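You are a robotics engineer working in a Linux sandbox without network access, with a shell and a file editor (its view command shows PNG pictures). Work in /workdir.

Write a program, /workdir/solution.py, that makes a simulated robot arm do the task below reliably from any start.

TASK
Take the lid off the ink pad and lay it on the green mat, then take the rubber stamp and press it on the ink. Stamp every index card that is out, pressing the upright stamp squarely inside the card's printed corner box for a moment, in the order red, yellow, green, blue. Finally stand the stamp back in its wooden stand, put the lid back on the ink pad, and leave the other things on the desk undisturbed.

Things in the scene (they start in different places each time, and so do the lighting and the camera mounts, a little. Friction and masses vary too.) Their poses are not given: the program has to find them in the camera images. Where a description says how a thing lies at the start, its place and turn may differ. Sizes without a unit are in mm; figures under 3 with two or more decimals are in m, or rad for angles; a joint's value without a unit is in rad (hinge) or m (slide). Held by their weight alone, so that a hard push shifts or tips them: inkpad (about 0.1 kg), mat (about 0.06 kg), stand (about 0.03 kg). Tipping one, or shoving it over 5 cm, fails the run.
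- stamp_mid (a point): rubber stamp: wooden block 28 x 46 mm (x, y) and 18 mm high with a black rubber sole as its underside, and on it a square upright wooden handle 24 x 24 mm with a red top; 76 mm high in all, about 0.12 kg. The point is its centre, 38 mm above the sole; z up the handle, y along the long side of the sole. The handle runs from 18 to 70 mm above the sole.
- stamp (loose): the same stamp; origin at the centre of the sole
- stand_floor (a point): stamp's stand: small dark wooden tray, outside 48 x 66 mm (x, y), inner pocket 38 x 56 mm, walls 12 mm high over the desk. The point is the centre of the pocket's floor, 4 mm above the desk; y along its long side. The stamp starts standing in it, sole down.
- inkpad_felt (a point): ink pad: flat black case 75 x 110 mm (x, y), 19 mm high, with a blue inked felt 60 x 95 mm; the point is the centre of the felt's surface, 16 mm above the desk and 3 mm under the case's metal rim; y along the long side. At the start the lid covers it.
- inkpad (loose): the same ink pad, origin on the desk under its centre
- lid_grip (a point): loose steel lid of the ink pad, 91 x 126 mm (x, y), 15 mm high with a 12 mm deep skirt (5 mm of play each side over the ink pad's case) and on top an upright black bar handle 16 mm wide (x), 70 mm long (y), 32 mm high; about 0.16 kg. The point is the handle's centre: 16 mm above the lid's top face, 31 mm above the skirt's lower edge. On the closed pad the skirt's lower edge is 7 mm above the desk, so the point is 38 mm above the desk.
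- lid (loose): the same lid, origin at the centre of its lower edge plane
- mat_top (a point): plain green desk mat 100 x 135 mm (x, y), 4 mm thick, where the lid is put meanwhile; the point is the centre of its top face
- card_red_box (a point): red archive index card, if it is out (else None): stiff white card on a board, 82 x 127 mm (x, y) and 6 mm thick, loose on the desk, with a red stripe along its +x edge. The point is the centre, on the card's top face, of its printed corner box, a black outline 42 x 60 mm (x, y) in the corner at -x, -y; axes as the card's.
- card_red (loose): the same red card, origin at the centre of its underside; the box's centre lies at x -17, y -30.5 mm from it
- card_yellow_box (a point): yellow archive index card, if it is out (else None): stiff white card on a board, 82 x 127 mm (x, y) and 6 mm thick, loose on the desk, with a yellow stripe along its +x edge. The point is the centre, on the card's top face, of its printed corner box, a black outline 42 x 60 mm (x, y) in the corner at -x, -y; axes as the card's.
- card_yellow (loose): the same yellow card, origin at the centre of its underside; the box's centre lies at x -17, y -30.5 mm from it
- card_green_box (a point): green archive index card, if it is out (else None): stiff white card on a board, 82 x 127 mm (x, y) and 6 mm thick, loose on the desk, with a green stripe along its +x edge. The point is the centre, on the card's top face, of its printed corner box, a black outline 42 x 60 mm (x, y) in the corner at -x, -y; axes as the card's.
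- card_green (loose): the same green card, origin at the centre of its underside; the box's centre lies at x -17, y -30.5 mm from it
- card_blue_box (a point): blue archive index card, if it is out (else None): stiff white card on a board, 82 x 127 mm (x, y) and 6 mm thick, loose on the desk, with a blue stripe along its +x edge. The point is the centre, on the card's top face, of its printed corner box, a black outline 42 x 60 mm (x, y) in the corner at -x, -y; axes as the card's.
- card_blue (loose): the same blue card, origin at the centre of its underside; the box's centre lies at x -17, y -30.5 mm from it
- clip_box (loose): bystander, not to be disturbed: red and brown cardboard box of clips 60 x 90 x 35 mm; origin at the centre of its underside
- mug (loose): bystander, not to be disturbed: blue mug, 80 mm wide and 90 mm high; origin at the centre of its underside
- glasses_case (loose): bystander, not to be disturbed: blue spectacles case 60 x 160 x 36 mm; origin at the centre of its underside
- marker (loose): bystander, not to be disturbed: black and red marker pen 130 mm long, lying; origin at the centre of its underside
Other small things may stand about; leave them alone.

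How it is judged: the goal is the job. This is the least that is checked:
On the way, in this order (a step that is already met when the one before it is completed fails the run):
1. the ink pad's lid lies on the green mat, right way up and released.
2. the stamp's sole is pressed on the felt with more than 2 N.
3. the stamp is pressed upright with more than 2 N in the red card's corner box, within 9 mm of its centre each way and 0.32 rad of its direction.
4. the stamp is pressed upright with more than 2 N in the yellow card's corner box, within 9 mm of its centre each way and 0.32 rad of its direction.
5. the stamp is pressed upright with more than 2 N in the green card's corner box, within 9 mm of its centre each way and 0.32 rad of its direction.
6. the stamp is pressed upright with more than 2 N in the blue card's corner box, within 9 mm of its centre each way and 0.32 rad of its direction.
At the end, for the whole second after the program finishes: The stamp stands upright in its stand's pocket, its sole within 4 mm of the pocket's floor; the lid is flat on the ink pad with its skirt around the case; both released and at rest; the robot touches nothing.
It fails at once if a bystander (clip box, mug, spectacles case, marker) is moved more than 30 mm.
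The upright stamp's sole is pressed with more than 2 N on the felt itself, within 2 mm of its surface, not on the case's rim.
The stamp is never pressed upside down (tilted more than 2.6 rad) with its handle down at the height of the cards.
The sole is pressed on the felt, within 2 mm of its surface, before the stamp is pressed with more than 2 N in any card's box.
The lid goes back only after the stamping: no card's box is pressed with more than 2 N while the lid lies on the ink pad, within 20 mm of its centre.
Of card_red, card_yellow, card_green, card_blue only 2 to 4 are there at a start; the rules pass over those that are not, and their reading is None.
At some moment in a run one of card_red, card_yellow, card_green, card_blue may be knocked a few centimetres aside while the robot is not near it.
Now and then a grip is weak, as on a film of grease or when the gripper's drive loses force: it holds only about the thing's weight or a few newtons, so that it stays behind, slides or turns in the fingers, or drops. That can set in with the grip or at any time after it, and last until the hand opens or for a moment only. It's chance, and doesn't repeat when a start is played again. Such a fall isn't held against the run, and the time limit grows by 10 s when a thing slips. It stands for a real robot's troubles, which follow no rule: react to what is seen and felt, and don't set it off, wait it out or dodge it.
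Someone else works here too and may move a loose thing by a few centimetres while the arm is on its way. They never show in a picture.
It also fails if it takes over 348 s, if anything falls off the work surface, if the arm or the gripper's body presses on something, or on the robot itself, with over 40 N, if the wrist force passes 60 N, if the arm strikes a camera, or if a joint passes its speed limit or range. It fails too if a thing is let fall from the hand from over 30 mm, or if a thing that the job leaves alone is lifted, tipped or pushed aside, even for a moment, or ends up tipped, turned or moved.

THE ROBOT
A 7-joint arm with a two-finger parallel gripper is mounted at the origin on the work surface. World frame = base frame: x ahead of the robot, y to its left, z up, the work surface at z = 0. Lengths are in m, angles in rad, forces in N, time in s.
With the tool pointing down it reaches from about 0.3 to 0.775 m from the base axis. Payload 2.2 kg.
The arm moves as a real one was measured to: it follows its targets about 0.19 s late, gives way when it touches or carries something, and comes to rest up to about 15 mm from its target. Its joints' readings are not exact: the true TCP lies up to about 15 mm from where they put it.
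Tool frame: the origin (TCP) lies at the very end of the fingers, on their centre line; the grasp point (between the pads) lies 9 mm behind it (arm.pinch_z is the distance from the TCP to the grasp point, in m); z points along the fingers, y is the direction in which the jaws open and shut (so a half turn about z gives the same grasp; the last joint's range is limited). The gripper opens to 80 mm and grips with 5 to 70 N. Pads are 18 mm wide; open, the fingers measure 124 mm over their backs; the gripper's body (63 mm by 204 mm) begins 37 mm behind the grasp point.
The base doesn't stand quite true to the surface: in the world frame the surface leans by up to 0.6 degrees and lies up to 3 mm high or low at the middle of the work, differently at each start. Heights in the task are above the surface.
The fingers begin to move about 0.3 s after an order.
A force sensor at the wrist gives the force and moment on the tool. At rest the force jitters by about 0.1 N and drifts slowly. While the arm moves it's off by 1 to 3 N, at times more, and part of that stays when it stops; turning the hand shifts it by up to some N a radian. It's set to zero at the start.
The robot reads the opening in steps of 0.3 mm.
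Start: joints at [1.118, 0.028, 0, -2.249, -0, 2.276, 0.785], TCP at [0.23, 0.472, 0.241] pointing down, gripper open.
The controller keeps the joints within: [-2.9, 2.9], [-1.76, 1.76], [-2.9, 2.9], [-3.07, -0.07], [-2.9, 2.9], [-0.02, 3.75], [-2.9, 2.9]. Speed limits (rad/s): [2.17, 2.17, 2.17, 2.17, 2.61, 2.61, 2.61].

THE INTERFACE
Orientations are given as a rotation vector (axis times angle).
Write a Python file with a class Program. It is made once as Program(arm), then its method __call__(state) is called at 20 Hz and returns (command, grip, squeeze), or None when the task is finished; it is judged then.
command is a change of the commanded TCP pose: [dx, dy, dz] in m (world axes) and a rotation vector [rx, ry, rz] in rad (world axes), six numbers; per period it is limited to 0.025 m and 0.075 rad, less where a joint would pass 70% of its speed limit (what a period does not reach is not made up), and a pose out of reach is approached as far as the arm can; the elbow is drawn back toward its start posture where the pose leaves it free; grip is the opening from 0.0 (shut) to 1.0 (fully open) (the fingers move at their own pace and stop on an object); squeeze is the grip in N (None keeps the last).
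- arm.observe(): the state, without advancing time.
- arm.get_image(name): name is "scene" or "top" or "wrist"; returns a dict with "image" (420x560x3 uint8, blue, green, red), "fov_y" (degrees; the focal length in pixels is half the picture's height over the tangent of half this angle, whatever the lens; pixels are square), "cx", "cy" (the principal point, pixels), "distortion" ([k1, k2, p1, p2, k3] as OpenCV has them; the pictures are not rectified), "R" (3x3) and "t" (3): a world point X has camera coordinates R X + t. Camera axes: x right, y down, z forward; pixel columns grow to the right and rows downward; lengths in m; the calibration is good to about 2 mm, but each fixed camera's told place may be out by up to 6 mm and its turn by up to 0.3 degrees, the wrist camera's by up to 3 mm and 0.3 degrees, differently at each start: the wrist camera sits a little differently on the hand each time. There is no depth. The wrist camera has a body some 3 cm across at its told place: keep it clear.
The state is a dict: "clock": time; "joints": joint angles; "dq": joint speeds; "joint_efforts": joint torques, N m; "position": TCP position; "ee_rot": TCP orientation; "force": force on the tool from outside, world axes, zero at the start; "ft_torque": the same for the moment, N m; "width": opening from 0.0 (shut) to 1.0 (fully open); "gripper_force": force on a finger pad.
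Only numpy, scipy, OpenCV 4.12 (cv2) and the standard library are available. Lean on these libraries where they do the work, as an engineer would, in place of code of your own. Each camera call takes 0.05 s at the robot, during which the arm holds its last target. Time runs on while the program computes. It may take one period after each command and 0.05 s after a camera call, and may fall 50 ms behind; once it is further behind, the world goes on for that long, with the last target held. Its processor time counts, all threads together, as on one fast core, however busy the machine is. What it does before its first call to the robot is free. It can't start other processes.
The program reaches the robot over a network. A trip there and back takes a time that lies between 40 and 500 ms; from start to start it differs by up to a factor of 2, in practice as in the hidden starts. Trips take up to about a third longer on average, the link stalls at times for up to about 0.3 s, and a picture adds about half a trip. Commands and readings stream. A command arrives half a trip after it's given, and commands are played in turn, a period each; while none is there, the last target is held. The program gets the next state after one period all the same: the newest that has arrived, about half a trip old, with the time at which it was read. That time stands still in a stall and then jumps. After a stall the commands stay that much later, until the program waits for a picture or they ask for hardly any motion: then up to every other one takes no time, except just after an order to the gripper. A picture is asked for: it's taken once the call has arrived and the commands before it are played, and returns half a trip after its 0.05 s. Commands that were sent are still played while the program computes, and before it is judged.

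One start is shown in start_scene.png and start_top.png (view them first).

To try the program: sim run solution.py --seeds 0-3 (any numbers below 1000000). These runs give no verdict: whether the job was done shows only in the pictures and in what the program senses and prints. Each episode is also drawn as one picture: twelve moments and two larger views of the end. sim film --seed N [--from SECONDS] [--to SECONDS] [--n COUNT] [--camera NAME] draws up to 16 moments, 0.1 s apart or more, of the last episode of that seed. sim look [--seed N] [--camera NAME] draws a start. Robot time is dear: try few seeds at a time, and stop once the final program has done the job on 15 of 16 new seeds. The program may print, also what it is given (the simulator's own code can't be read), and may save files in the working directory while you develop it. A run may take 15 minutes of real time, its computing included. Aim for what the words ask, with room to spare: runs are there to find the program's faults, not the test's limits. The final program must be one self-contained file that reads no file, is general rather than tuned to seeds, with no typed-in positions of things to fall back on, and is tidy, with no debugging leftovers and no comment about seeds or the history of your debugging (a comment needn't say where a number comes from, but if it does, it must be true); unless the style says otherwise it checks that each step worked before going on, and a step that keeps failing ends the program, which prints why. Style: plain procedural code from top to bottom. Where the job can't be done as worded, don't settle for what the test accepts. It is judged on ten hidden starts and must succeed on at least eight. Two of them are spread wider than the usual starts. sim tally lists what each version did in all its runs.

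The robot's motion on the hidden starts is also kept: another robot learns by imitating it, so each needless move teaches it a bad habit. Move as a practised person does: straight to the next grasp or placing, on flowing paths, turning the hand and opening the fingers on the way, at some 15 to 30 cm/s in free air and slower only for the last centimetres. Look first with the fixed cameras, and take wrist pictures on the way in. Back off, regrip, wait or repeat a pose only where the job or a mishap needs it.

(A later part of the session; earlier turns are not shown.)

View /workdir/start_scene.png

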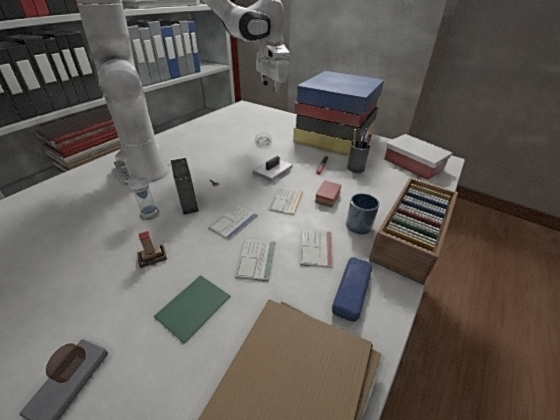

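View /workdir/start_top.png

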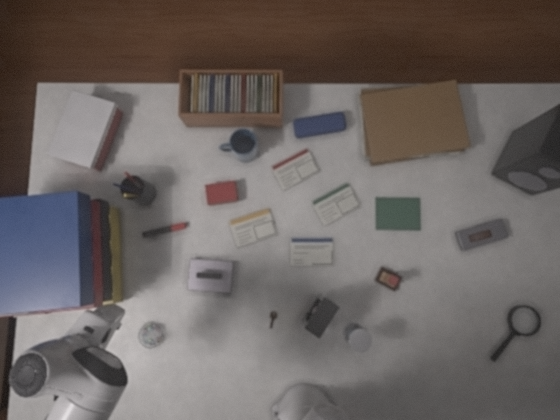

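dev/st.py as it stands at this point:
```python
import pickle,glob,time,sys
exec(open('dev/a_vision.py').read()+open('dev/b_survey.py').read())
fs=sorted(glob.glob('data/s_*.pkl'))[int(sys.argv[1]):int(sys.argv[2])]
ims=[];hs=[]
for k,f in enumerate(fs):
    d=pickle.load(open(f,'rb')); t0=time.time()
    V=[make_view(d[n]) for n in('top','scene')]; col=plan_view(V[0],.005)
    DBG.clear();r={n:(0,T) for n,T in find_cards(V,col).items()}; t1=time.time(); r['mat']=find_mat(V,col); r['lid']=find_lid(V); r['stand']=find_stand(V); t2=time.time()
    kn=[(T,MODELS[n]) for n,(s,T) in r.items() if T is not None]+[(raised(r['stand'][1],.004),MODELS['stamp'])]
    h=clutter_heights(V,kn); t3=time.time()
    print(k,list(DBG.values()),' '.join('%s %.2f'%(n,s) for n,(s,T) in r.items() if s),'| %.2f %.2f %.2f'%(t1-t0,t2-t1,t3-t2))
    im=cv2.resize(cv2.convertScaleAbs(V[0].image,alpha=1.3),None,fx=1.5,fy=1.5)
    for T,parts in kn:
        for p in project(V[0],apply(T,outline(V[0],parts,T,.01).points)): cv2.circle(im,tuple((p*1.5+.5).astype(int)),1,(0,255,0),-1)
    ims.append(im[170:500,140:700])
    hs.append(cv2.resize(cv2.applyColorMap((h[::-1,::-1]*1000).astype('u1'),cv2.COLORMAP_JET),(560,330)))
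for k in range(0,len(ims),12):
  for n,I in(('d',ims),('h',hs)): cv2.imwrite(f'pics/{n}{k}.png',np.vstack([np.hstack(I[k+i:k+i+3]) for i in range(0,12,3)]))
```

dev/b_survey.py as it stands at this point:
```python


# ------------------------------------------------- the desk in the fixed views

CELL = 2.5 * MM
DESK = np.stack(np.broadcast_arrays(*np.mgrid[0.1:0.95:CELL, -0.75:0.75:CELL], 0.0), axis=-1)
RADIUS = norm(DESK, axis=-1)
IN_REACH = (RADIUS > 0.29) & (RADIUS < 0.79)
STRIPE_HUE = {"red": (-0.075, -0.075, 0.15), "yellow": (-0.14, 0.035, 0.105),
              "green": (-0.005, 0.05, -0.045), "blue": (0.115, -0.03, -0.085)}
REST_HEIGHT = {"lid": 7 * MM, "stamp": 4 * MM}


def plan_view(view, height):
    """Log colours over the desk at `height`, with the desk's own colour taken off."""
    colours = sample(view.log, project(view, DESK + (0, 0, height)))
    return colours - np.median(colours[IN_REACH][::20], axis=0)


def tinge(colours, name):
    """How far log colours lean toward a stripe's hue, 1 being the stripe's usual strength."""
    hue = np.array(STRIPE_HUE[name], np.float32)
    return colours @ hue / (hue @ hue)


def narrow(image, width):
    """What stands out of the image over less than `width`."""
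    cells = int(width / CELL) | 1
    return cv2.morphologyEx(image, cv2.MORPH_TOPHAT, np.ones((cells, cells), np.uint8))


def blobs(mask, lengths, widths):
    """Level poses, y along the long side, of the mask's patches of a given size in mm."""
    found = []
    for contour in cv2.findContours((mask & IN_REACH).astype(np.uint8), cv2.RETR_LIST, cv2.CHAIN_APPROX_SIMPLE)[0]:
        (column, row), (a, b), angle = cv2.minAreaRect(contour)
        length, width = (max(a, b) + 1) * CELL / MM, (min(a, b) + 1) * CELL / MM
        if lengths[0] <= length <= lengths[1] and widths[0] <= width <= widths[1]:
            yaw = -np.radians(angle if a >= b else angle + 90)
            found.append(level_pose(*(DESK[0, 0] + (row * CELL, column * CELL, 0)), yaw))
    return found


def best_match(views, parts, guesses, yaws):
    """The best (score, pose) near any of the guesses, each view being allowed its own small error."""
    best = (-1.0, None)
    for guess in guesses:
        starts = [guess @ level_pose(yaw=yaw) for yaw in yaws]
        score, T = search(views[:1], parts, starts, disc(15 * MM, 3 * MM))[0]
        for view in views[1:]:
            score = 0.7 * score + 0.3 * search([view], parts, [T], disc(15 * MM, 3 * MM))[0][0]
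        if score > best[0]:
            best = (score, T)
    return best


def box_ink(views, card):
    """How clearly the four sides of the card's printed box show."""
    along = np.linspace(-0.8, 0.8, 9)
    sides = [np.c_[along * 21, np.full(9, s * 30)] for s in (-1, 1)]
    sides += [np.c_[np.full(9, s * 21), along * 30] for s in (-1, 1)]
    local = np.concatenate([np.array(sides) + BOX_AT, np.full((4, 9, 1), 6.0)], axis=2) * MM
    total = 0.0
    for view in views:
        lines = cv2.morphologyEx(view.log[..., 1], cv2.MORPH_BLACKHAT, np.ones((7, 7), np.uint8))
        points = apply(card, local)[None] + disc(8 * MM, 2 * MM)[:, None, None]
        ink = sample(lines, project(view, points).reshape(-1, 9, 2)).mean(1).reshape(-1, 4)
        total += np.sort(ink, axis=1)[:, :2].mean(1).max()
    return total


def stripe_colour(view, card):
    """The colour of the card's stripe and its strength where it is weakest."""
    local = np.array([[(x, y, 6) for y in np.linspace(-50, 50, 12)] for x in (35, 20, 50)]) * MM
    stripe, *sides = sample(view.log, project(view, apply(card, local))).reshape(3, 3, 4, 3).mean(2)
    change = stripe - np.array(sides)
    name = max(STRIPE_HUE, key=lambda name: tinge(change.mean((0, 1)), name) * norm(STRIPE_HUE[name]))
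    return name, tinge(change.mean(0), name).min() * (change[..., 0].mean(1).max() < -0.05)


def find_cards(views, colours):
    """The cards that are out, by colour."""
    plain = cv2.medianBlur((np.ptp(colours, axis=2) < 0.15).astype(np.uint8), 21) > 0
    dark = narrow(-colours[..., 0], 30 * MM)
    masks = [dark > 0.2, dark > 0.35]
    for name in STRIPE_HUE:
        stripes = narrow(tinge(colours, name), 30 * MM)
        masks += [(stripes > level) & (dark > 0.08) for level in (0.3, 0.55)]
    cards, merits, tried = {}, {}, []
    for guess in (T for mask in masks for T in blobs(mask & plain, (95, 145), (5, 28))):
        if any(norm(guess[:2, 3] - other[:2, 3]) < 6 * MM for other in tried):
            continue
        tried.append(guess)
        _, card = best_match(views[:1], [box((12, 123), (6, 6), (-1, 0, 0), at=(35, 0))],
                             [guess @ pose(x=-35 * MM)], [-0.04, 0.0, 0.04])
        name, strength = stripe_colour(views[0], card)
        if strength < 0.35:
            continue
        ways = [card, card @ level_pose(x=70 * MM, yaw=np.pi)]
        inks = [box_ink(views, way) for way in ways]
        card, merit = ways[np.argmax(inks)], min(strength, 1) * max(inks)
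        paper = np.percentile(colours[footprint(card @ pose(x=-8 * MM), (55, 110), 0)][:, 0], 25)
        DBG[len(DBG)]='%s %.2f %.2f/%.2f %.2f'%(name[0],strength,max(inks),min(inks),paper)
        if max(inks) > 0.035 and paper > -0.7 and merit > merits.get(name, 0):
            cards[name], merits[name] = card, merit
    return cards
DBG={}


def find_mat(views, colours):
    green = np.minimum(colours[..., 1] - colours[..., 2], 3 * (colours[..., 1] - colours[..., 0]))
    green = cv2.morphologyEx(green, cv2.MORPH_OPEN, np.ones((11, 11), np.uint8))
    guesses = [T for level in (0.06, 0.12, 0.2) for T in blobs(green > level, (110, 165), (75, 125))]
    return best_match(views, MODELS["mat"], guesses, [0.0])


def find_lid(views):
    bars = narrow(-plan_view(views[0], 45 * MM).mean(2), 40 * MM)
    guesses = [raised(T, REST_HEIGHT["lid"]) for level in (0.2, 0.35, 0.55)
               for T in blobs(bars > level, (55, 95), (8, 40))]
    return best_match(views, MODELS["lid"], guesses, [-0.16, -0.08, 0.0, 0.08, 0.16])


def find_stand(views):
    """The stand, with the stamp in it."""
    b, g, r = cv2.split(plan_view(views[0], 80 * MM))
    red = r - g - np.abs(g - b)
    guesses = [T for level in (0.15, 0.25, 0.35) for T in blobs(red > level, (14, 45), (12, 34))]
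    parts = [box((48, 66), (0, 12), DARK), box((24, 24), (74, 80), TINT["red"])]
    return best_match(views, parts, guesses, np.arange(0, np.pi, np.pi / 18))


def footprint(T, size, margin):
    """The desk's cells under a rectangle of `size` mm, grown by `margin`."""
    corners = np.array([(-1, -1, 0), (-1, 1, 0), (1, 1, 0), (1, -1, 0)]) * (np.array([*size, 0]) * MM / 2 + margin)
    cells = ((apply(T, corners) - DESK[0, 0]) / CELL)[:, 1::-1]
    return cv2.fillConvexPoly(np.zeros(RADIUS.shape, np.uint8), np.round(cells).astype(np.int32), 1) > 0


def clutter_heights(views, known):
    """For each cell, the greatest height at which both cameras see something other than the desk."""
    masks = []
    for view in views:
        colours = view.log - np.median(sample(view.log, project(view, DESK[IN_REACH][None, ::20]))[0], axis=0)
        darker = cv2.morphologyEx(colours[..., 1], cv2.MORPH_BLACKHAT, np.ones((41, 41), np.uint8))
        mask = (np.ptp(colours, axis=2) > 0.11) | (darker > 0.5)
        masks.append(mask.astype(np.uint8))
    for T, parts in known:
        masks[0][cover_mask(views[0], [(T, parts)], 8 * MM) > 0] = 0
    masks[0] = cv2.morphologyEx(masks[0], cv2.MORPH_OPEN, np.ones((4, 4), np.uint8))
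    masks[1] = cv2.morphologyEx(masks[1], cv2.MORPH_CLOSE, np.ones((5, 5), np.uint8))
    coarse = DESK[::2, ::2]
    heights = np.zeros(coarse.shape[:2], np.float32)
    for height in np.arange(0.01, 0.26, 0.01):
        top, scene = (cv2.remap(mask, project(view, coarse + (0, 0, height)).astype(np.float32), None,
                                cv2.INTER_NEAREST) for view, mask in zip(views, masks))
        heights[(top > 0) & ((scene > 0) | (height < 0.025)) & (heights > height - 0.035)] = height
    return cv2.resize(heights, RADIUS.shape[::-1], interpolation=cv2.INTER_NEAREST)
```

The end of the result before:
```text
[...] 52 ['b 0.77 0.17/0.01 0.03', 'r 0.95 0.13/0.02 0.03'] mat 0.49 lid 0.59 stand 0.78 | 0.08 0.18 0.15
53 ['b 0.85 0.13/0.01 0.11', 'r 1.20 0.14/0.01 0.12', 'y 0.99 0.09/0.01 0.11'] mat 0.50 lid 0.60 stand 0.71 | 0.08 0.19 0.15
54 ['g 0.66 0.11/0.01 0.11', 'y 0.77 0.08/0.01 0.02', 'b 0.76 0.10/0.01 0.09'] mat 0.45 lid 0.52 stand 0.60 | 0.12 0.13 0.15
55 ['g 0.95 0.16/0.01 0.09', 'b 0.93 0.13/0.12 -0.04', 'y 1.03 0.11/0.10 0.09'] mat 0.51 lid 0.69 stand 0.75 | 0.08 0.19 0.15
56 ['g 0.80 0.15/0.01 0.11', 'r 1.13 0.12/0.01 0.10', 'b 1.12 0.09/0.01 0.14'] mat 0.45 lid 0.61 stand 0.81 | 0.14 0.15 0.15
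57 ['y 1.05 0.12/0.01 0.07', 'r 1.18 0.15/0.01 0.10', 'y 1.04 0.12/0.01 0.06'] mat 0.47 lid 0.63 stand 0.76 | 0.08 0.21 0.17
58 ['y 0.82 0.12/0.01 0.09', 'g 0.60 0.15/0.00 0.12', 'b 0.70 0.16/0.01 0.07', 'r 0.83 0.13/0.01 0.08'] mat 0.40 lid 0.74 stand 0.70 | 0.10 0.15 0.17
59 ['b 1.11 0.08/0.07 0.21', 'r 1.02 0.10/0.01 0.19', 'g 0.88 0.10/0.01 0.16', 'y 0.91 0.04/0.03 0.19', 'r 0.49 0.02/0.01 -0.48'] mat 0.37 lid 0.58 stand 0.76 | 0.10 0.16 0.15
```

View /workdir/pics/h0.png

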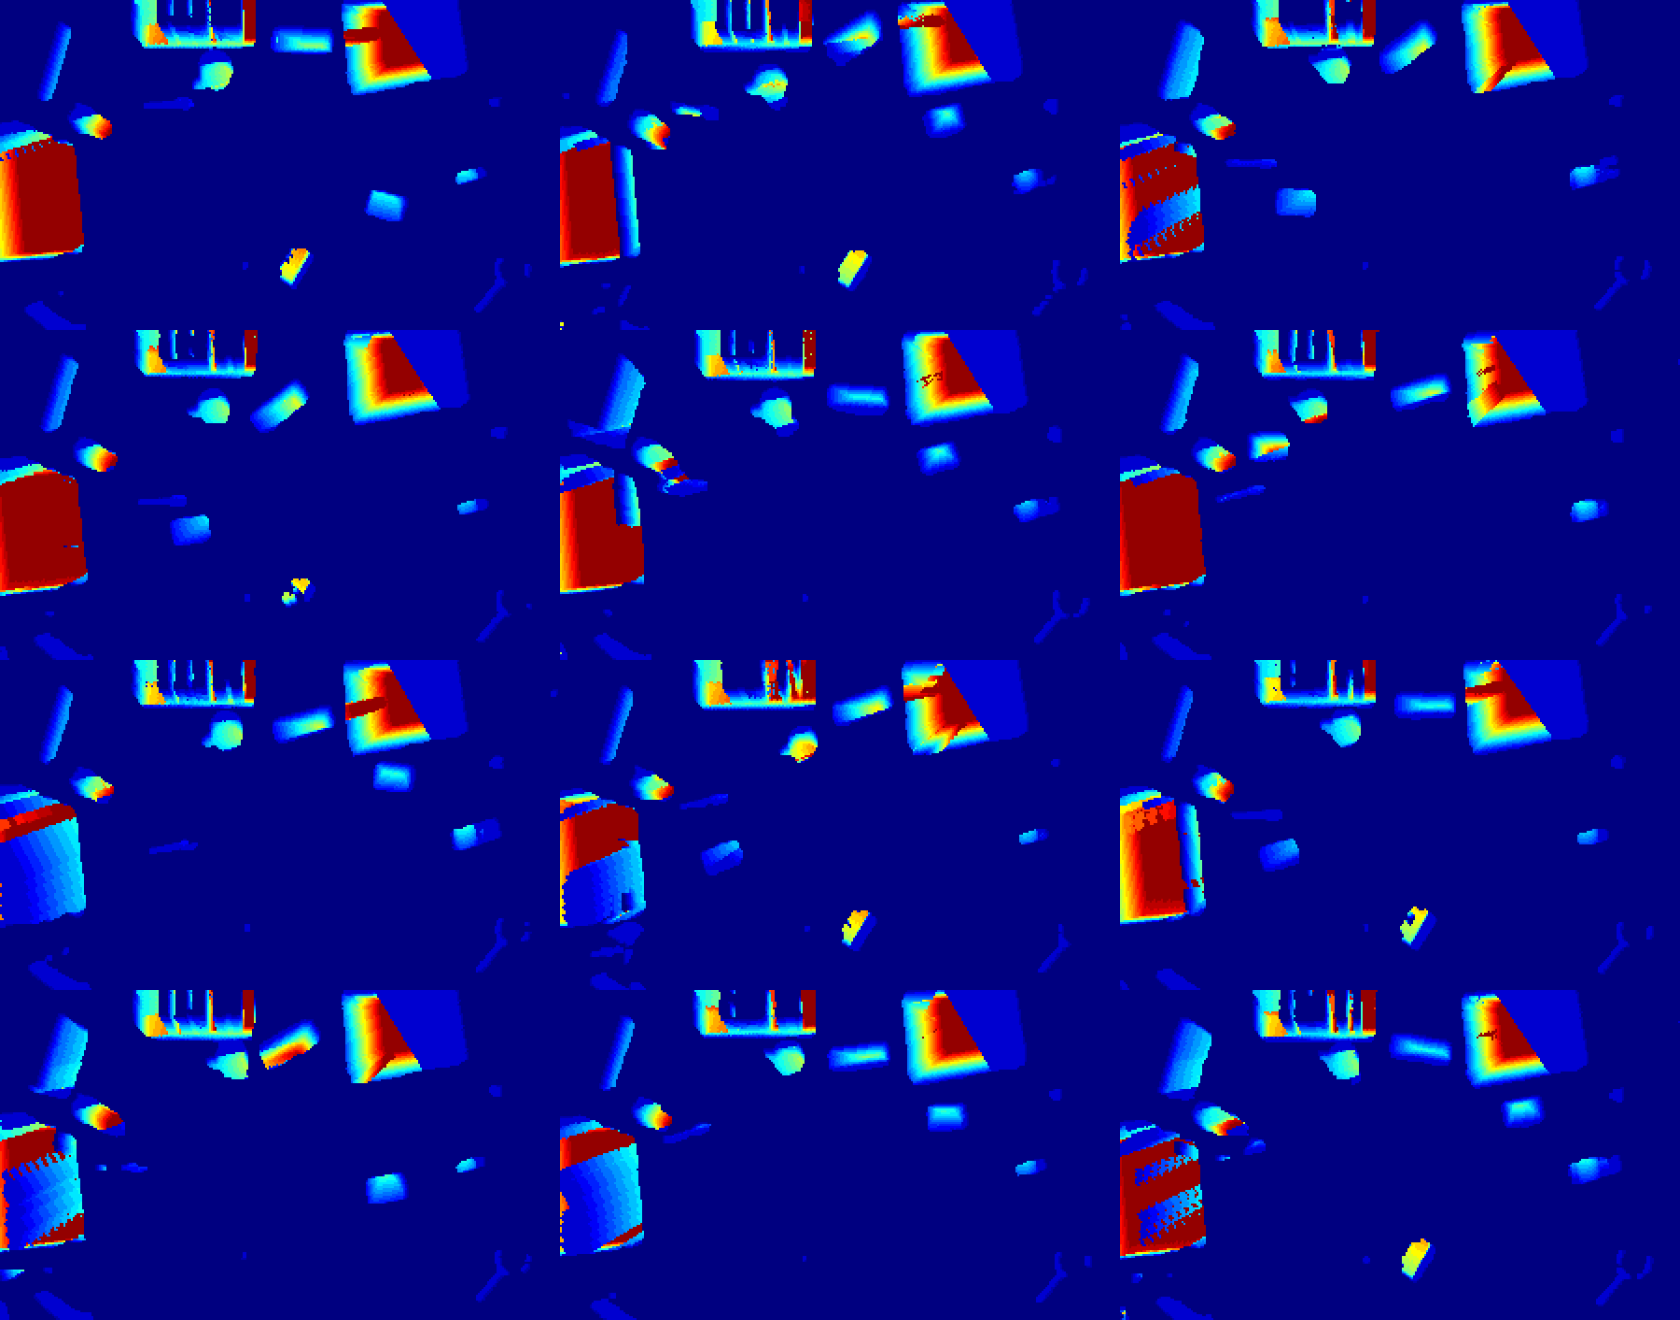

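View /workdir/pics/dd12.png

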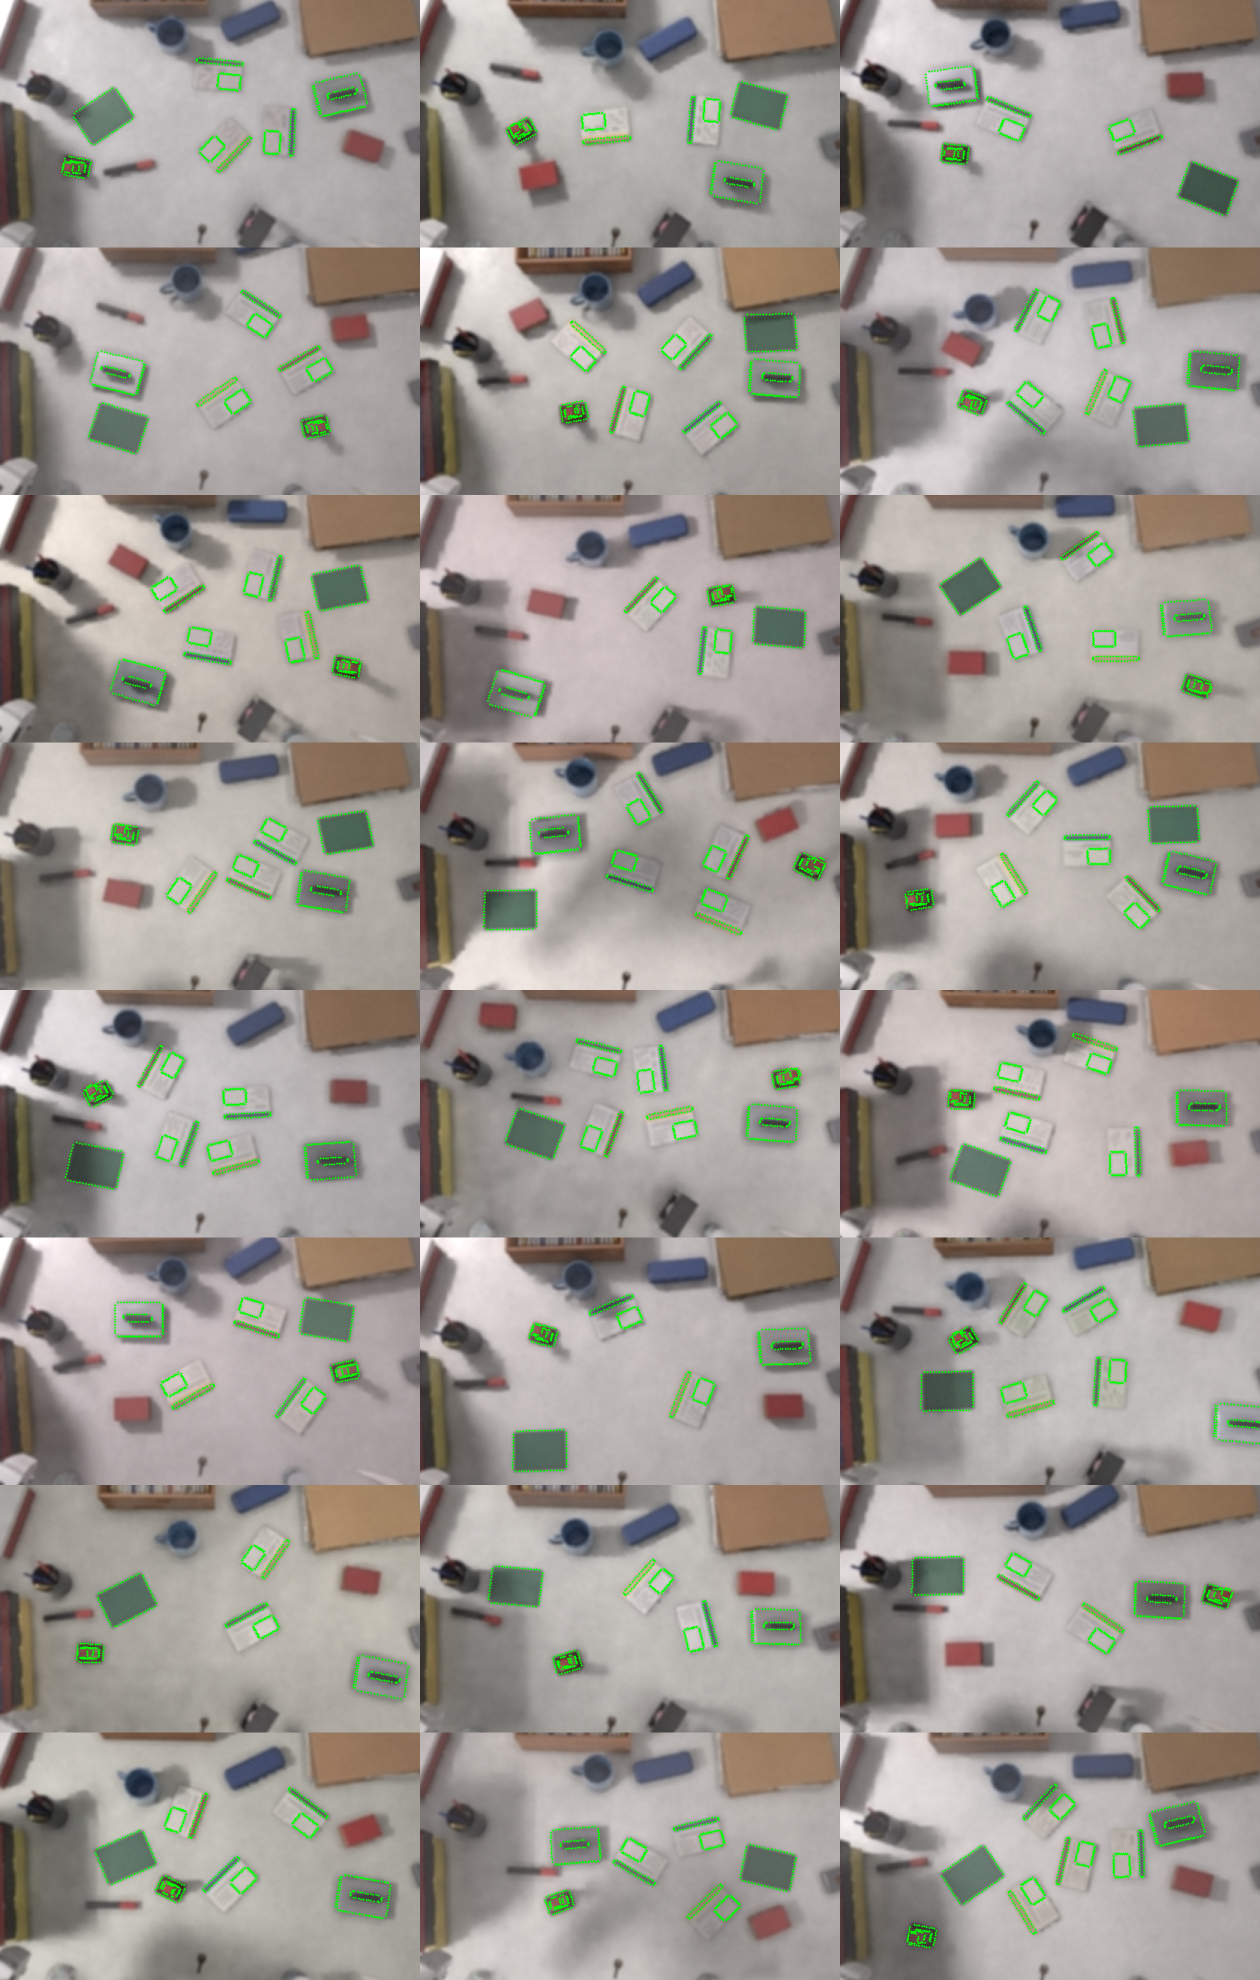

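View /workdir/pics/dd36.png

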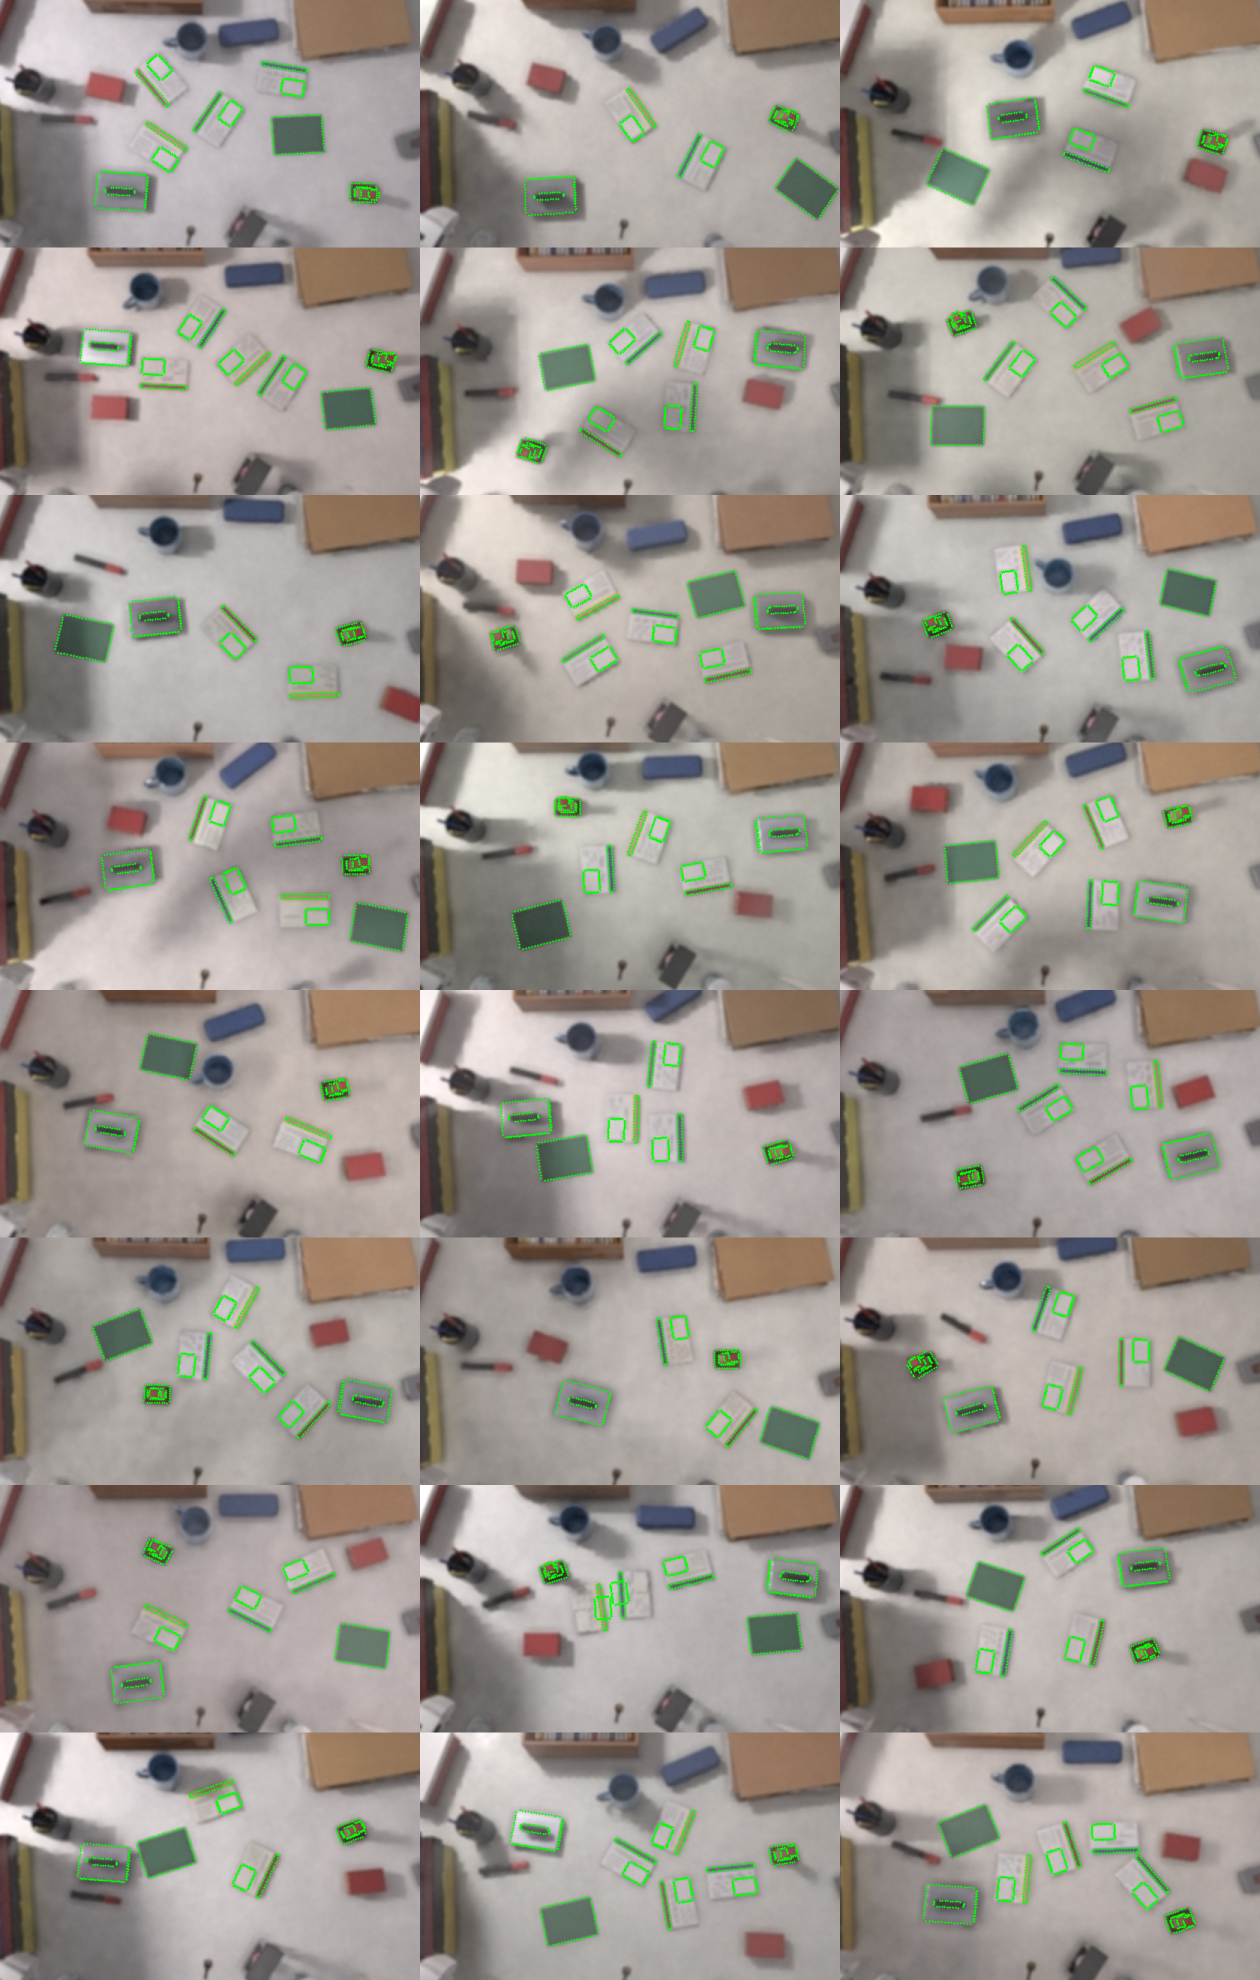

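```bash
cd /workdir; python3 - <<'E'
s=open('dev/b_survey.py').read()
def rep(a,b):
    global s
    assert a in s,a
    s=s.replace(a,b)
a=s.index('def box_ink');b=s.index('def stripe_colour')
s=s[:a]+'''def box_ink(views, card):
    """How clearly the card's printed box shows: four dark sides around blank paper."""
    along = np.linspace(-0.8, 0.8, 9)
    rows = [np.c_[along * 21, np.full(9, y)] for y in (-30, 30)]
    rows += [np.c_[np.full(9, x), along * 30] for x in (-21, 21)]
    rows += [np.c_[np.full(9, x), along * 24] for x in (-11, -4, 4, 11)]
    local = np.concatenate([np.array(rows) + BOX_AT, np.full((8, 9, 1), 6.0)], axis=2) * MM
    points = np.array([apply(card @ level_pose(yaw=yaw), local) for yaw in (-0.05, 0, 0.05)])
    points = points[None] + disc(8 * MM, 2 * MM)[:, None, None, None]
    total = 0.0
    for view in views:
        lines = cv2.morphologyEx(view.log[..., 1], cv2.MORPH_BLACKHAT, np.ones((7, 7), np.uint8))
        ink = sample(lines, project(view, points).reshape(-1, 9, 2)).mean(1).reshape(-1, 8)
        total += np.max(np.sort(ink[:, :4], axis=1)[:, :2].mean(1) - ink[:, 4:].mean(1))
    return total


'''+s[b:]
rep('''        mask = (np.ptp(colours, axis=2) > 0.11) | (darker > 0.5)
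''','''        mask = (np.ptp(colours, axis=2) > 0.11) | (darker > 0.5)
        if view is views[1]:
            mask |= colours[..., 1] < -0.45
''')
rep('''    masks[1] = cv2.morphologyEx(masks[1], cv2.MORPH_CLOSE, np.ones((5, 5), np.uint8))
''','''    masks = [cv2.morphologyEx(mask, cv2.MORPH_CLOSE, np.ones((7, 7), np.uint8)) for mask in masks]
''')
rep("    return cv2.resize(heights, RADIUS.shape[::-1], interpolation=cv2.INTER_NEAREST)","    return cv2.resize(cv2.medianBlur(heights, 3), RADIUS.shape[::-1], interpolation=cv2.INTER_NEAREST)")
open('dev/b_survey.py','w').write(s)
E
OMP_NUM_THREADS=1 python3 dev/st.py 0 60 | cut -d']' -f1
```

```text
0 ['y 0.81 0.06/0.00 0.14', 'b 1.10 0.07/-0.00 0.15'
1 ['r 0.87 0.13/-0.00 0.05', 'y 1.04 0.12/0.00 0.02', 'r 0.66 -0.00/-0.01 -0.42', 'g 0.85 0.13/0.01 0.08'
2 ['y 1.09 0.15/0.00 0.04', 'r 1.22 0.08/0.00 0.04', 'g 0.86 0.13/0.00 0.02'
3 ['y 1.01 0.12/-0.04 0.21', 'g 0.93 0.16/-0.08 0.20'
4 ['r 0.98 0.17/-0.06 -0.00', 'b 1.13 0.14/0.00 0.01', 'y 1.08 0.16/0.00 -0.16'
5 ['y 0.99 0.13/-0.01 0.12', 'g 0.88 0.14/0.00 0.12', 'b 0.98 0.09/0.00 0.08', 'r 1.14 0.12/0.00 0.10', 'r 0.53 -0.00/-0.01 -0.49'
6 ['b 1.05 0.17/0.00 0.08', 'r 1.24 0.13/0.00 0.08', 'r 0.59 0.00/-0.01 -0.37'
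7 ['g 0.68 0.14/0.00 -0.12', 'r 0.73 0.13/-0.00 -0.15', 'b 0.61 0.08/0.00 -0.01', 'y 0.92 0.12/-0.00 -0.11'
8 ['g 0.80 0.15/0.00 0.04', 'b 0.91 0.14/0.00 0.03', 'r 1.08 0.11/0.00 -0.03'
9 ['b 0.98 0.10/0.00 0.23', 'y 1.07 0.11/0.00 0.18', 'r 1.07 0.13/0.00 0.16', 'g 0.72 0.11/0.01 0.20', 'y 1.05 0.11/0.00 0.18'
10 ['y 0.94 0.15/0.00 0.03', 'b 0.94 0.11/0.00 0.06', 'g 0.77 0.09/0.00 0.06'
11 ['b 1.13 0.15/-0.00 0.12', 'r 1.13 0.15/0.00 0.09', 'y 1.07 0.10/0.00 0.15', 'g 0.78 0.17/0.00 0.06'
12 ['g 0.82 0.14/-0.00 0.02', 'b 0.77 0.15/0.01 -0.01', 'y 0.76 0.13/0.00 0.01'
13 ['b 0.88 0.11/-0.00 0.14', 'y 0.89 0.07/0.00 0.16', 'r 0.59 0.01/-0.02 -0.57'
14 ['r 1.11 0.15/-0.00 0.02', 'g 0.75 0.13/0.00 0.12'
15 ['g 0.69 0.16/0.00 0.06', 'r 0.96 0.17/0.00 0.01', 'y 0.92 0.12/0.00 0.06'
16 ['y 0.89 0.11/0.01 0.21', 'g 1.00 0.07/-0.00 0.15', 'r 1.05 0.14/0.02 0.12', 'b 1.16 0.16/0.00 0.06', 'r 0.62 -0.02/-0.02 -0.54', 'y 1.03 0.10/0.01 0.21'
17 ['g 0.67 0.13/-0.00 0.07', 'r 0.87 0.14/-0.00 0.05', 'y 1.00 0.15/0.00 0.02', 'b 0.70 0.13/-0.00 0.03'
18 ['g 1.13 0.15/0.00 0.11', 'r 1.08 0.07/-0.00 0.15', 'y 0.99 0.16/0.01 0.06', 'b 1.00 0.12/0.00 0.11'
19 ['r 0.88 0.14/0.00 0.11', 'b 0.87 0.17/0.00 0.07'
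20 ['r 0.96 0.13/0.00 0.08', 'b 1.09 0.11/0.00 0.12', 'y 0.87 0.12/0.00 0.10'
21 ['b 0.95 0.18/0.01 0.03', 'y 0.89 0.12/0.01 0.11', 'r 0.91 0.17/0.00 0.05'
22 ['g 0.88 0.11/-0.02 0.07', 'r 1.27 0.11/0.00 0.04', 'b 0.87 0.12/0.00 -0.14', 'y 1.10 0.14/0.00 -0.01'
23 ['g 0.93 0.12/0.00 0.12', 'b 1.00 0.10/0.00 0.09', 'y 0.93 0.08/0.00 0.15', 'r 1.14 0.09/0.00 0.07'
24 ['r 0.79 0.13/0.00 0.10', 'b 0.79 0.13/-0.00 0.06', 'g 0.72 0.11/-0.03 0.10', 'y 1.01 0.13/0.00 0.04'
25 ['g 0.81 0.10/-0.00 0.06', 'b 0.95 0.08/-0.00 0.15', 'y 1.09 0.12/-0.02 0.13', 'r 1.08 0.07/-0.00 0.07'
26 ['y 0.95 0.16/-0.06 0.06', 'b 1.10 0.12/0.00 0.14', 'g 0.67 0.08/0.00 0.11', 'r 0.95 0.12/-0.01 0.14'
27 ['y 0.52 0.08/-0.00 0.11', 'g 0.74 0.11/-0.00 0.05', 'r 0.86 0.11/0.00 0.09'
28 ['b 0.66 0.11/-0.03 -0.01', 'y 1.01 0.16/0.00 0.04', 'b 0.66 0.11/-0.03 -0.00'
29 ['b 1.03 0.16/0.00 -0.04', 'r 1.19 0.13/-0.02 -0.06', 'g 0.83 0.14/0.00 -0.01', 'y 1.13 0.10/0.00 -0.03'
30 ['y 0.93 0.08/0.00 0.12', 'g 0.94 0.12/0.00 0.13'
31 ['y 1.02 0.12/-0.00 0.18', 'b 1.00 0.06/0.00 0.18'
32 ['r 1.10 0.15/0.00 0.08', 'y 1.10 0.15/-0.00 0.05'
33 ['g 0.85 0.17/-0.00 0.08', 'r 1.38 0.12/-0.00 0.13', 'b 1.18 0.13/0.00 0.14'
34 ['b 0.61 0.13/0.00 0.06', 'g 0.49 0.12/-0.00 0.05', 'y 0.83 0.16/0.00 -0.13'
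35 ['g 0.47 0.10/-0.03 0.03', 'b 0.68 0.13/-0.02 0.05', 'r 0.73 0.15/0.00 0.05', 'y 0.94 0.11/0.00 0.06'
36 ['b 0.85 0.18/0.04 0.06', 'r 0.85 0.04/0.01 0.14', 'g 0.69 0.15/0.00 0.11', 'y 0.94 0.09/0.00 0.13', 'y 0.97 0.10/0.00 0.14'
37 ['b 1.00 0.16/0.00 0.10', 'y 0.96 0.12/0.00 0.13'
38 ['g 0.89 0.13/-0.00 0.19', 'b 0.90 0.14/0.00 -0.06'
39 ['b 0.95 0.15/0.01 0.05', 'y 1.10 0.14/-0.08 0.03', 'r 1.22 0.12/0.00 0.08', 'g 0.99 0.16/-0.06 -0.01', 'r 0.51 0.01/0.01 0.04'
40 ['b 0.82 0.06/0.00 0.17', 'y 1.01 0.14/-0.00 0.13', 'g 0.75 0.10/0.00 -0.08', 'r 0.81 0.08/0.00 -0.09'
41 ['b 0.65 0.14/0.00 0.09', 'y 1.00 0.12/0.00 0.07', 'g 0.55 0.14/-0.00 0.15', 'r 0.98 0.18/-0.00 0.04'
42 ['r 1.35 0.13/-0.00 0.00', 'y 1.23 0.10/0.01 -0.05'
43 ['b 0.73 0.14/-0.00 0.18', 'y 0.74 0.09/0.00 0.21', 'g 0.75 0.10/0.00 0.18', 'r 0.82 0.10/-0.00 0.11', 'g 0.76 0.10/0.00 0.18'
44 ['y 0.99 0.04/0.01 0.25', 'b 1.16 0.10/-0.03 0.20', 'r 1.11 0.08/-0.00 0.23', 'g 0.87 0.07/0.00 0.21'
45 ['r 1.08 0.11/-0.00 0.17', 'g 0.83 0.07/0.00 -0.01', 'y 0.98 0.09/0.00 0.08', 'b 0.91 0.10/0.00 -0.01'
46 ['y 1.08 0.16/0.00 0.24', 'b 1.11 0.07/-0.02 0.22', 'r 0.94 0.11/0.00 0.17'
47 ['r 1.04 0.14/0.00 0.17', 'y 1.09 0.10/0.01 0.18', 'b 0.82 0.11/0.00 0.07', 'g 1.00 0.06/-0.00 0.15'
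48 ['y 1.04 0.13/-0.00 0.14', 'r 1.26 0.09/0.00 0.11'
49 ['g 0.83 0.16/0.00 0.18', 'y 0.76 0.10/-0.00 0.21', 'b 0.80 0.10/0.00 0.18'
50 ['b 1.06 0.13/0.00 0.02', 'y 1.06 0.12/0.00 0.04', 'g 0.93 0.15/-0.02 -0.00', 'r 1.22 0.14/-0.00 0.01'
51 ['y 0.95 0.13/0.00 0.16', 'g 0.82 0.07/0.00 0.16', 'b 0.91 0.07/0.00 0.13', 'r 1.09 0.10/0.00 0.06'
52 ['b 0.77 0.16/0.00 0.03', 'r 0.95 0.12/-0.01 0.03'
53 ['b 0.85 0.13/0.00 0.11', 'r 1.20 0.14/0.00 0.12', 'y 0.99 0.06/-0.00 0.11'
54 ['g 0.66 0.11/0.00 0.11', 'y 0.77 0.08/0.00 0.02', 'b 0.76 0.10/0.01 0.09'
55 ['g 0.95 0.15/0.00 0.09', 'b 0.93 0.12/-0.05 0.11', 'y 1.03 0.10/-0.04 0.10'
56 ['g 0.80 0.12/0.00 0.11', 'r 1.13 0.12/0.00 0.10', 'b 1.12 0.09/-0.00 0.14'
57 ['y 1.05 0.12/0.00 0.07', 'r 1.18 0.15/-0.00 0.10', 'y 1.04 0.12/0.00 0.06'
58 ['y 0.82 0.11/-0.00 0.09', 'g 0.60 0.14/0.00 0.12', 'b 0.70 0.15/0.00 0.07', 'r 0.83 0.12/-0.00 0.08'
59 ['b 1.11 0.08/0.02 0.21', 'r 1.02 0.09/-0.02 0.19', 'g 0.88 0.09/-0.00 0.16', 'y 0.91 0.04/0.00 0.19', 'r 0.49 -0.00/-0.01 -0.48'
```

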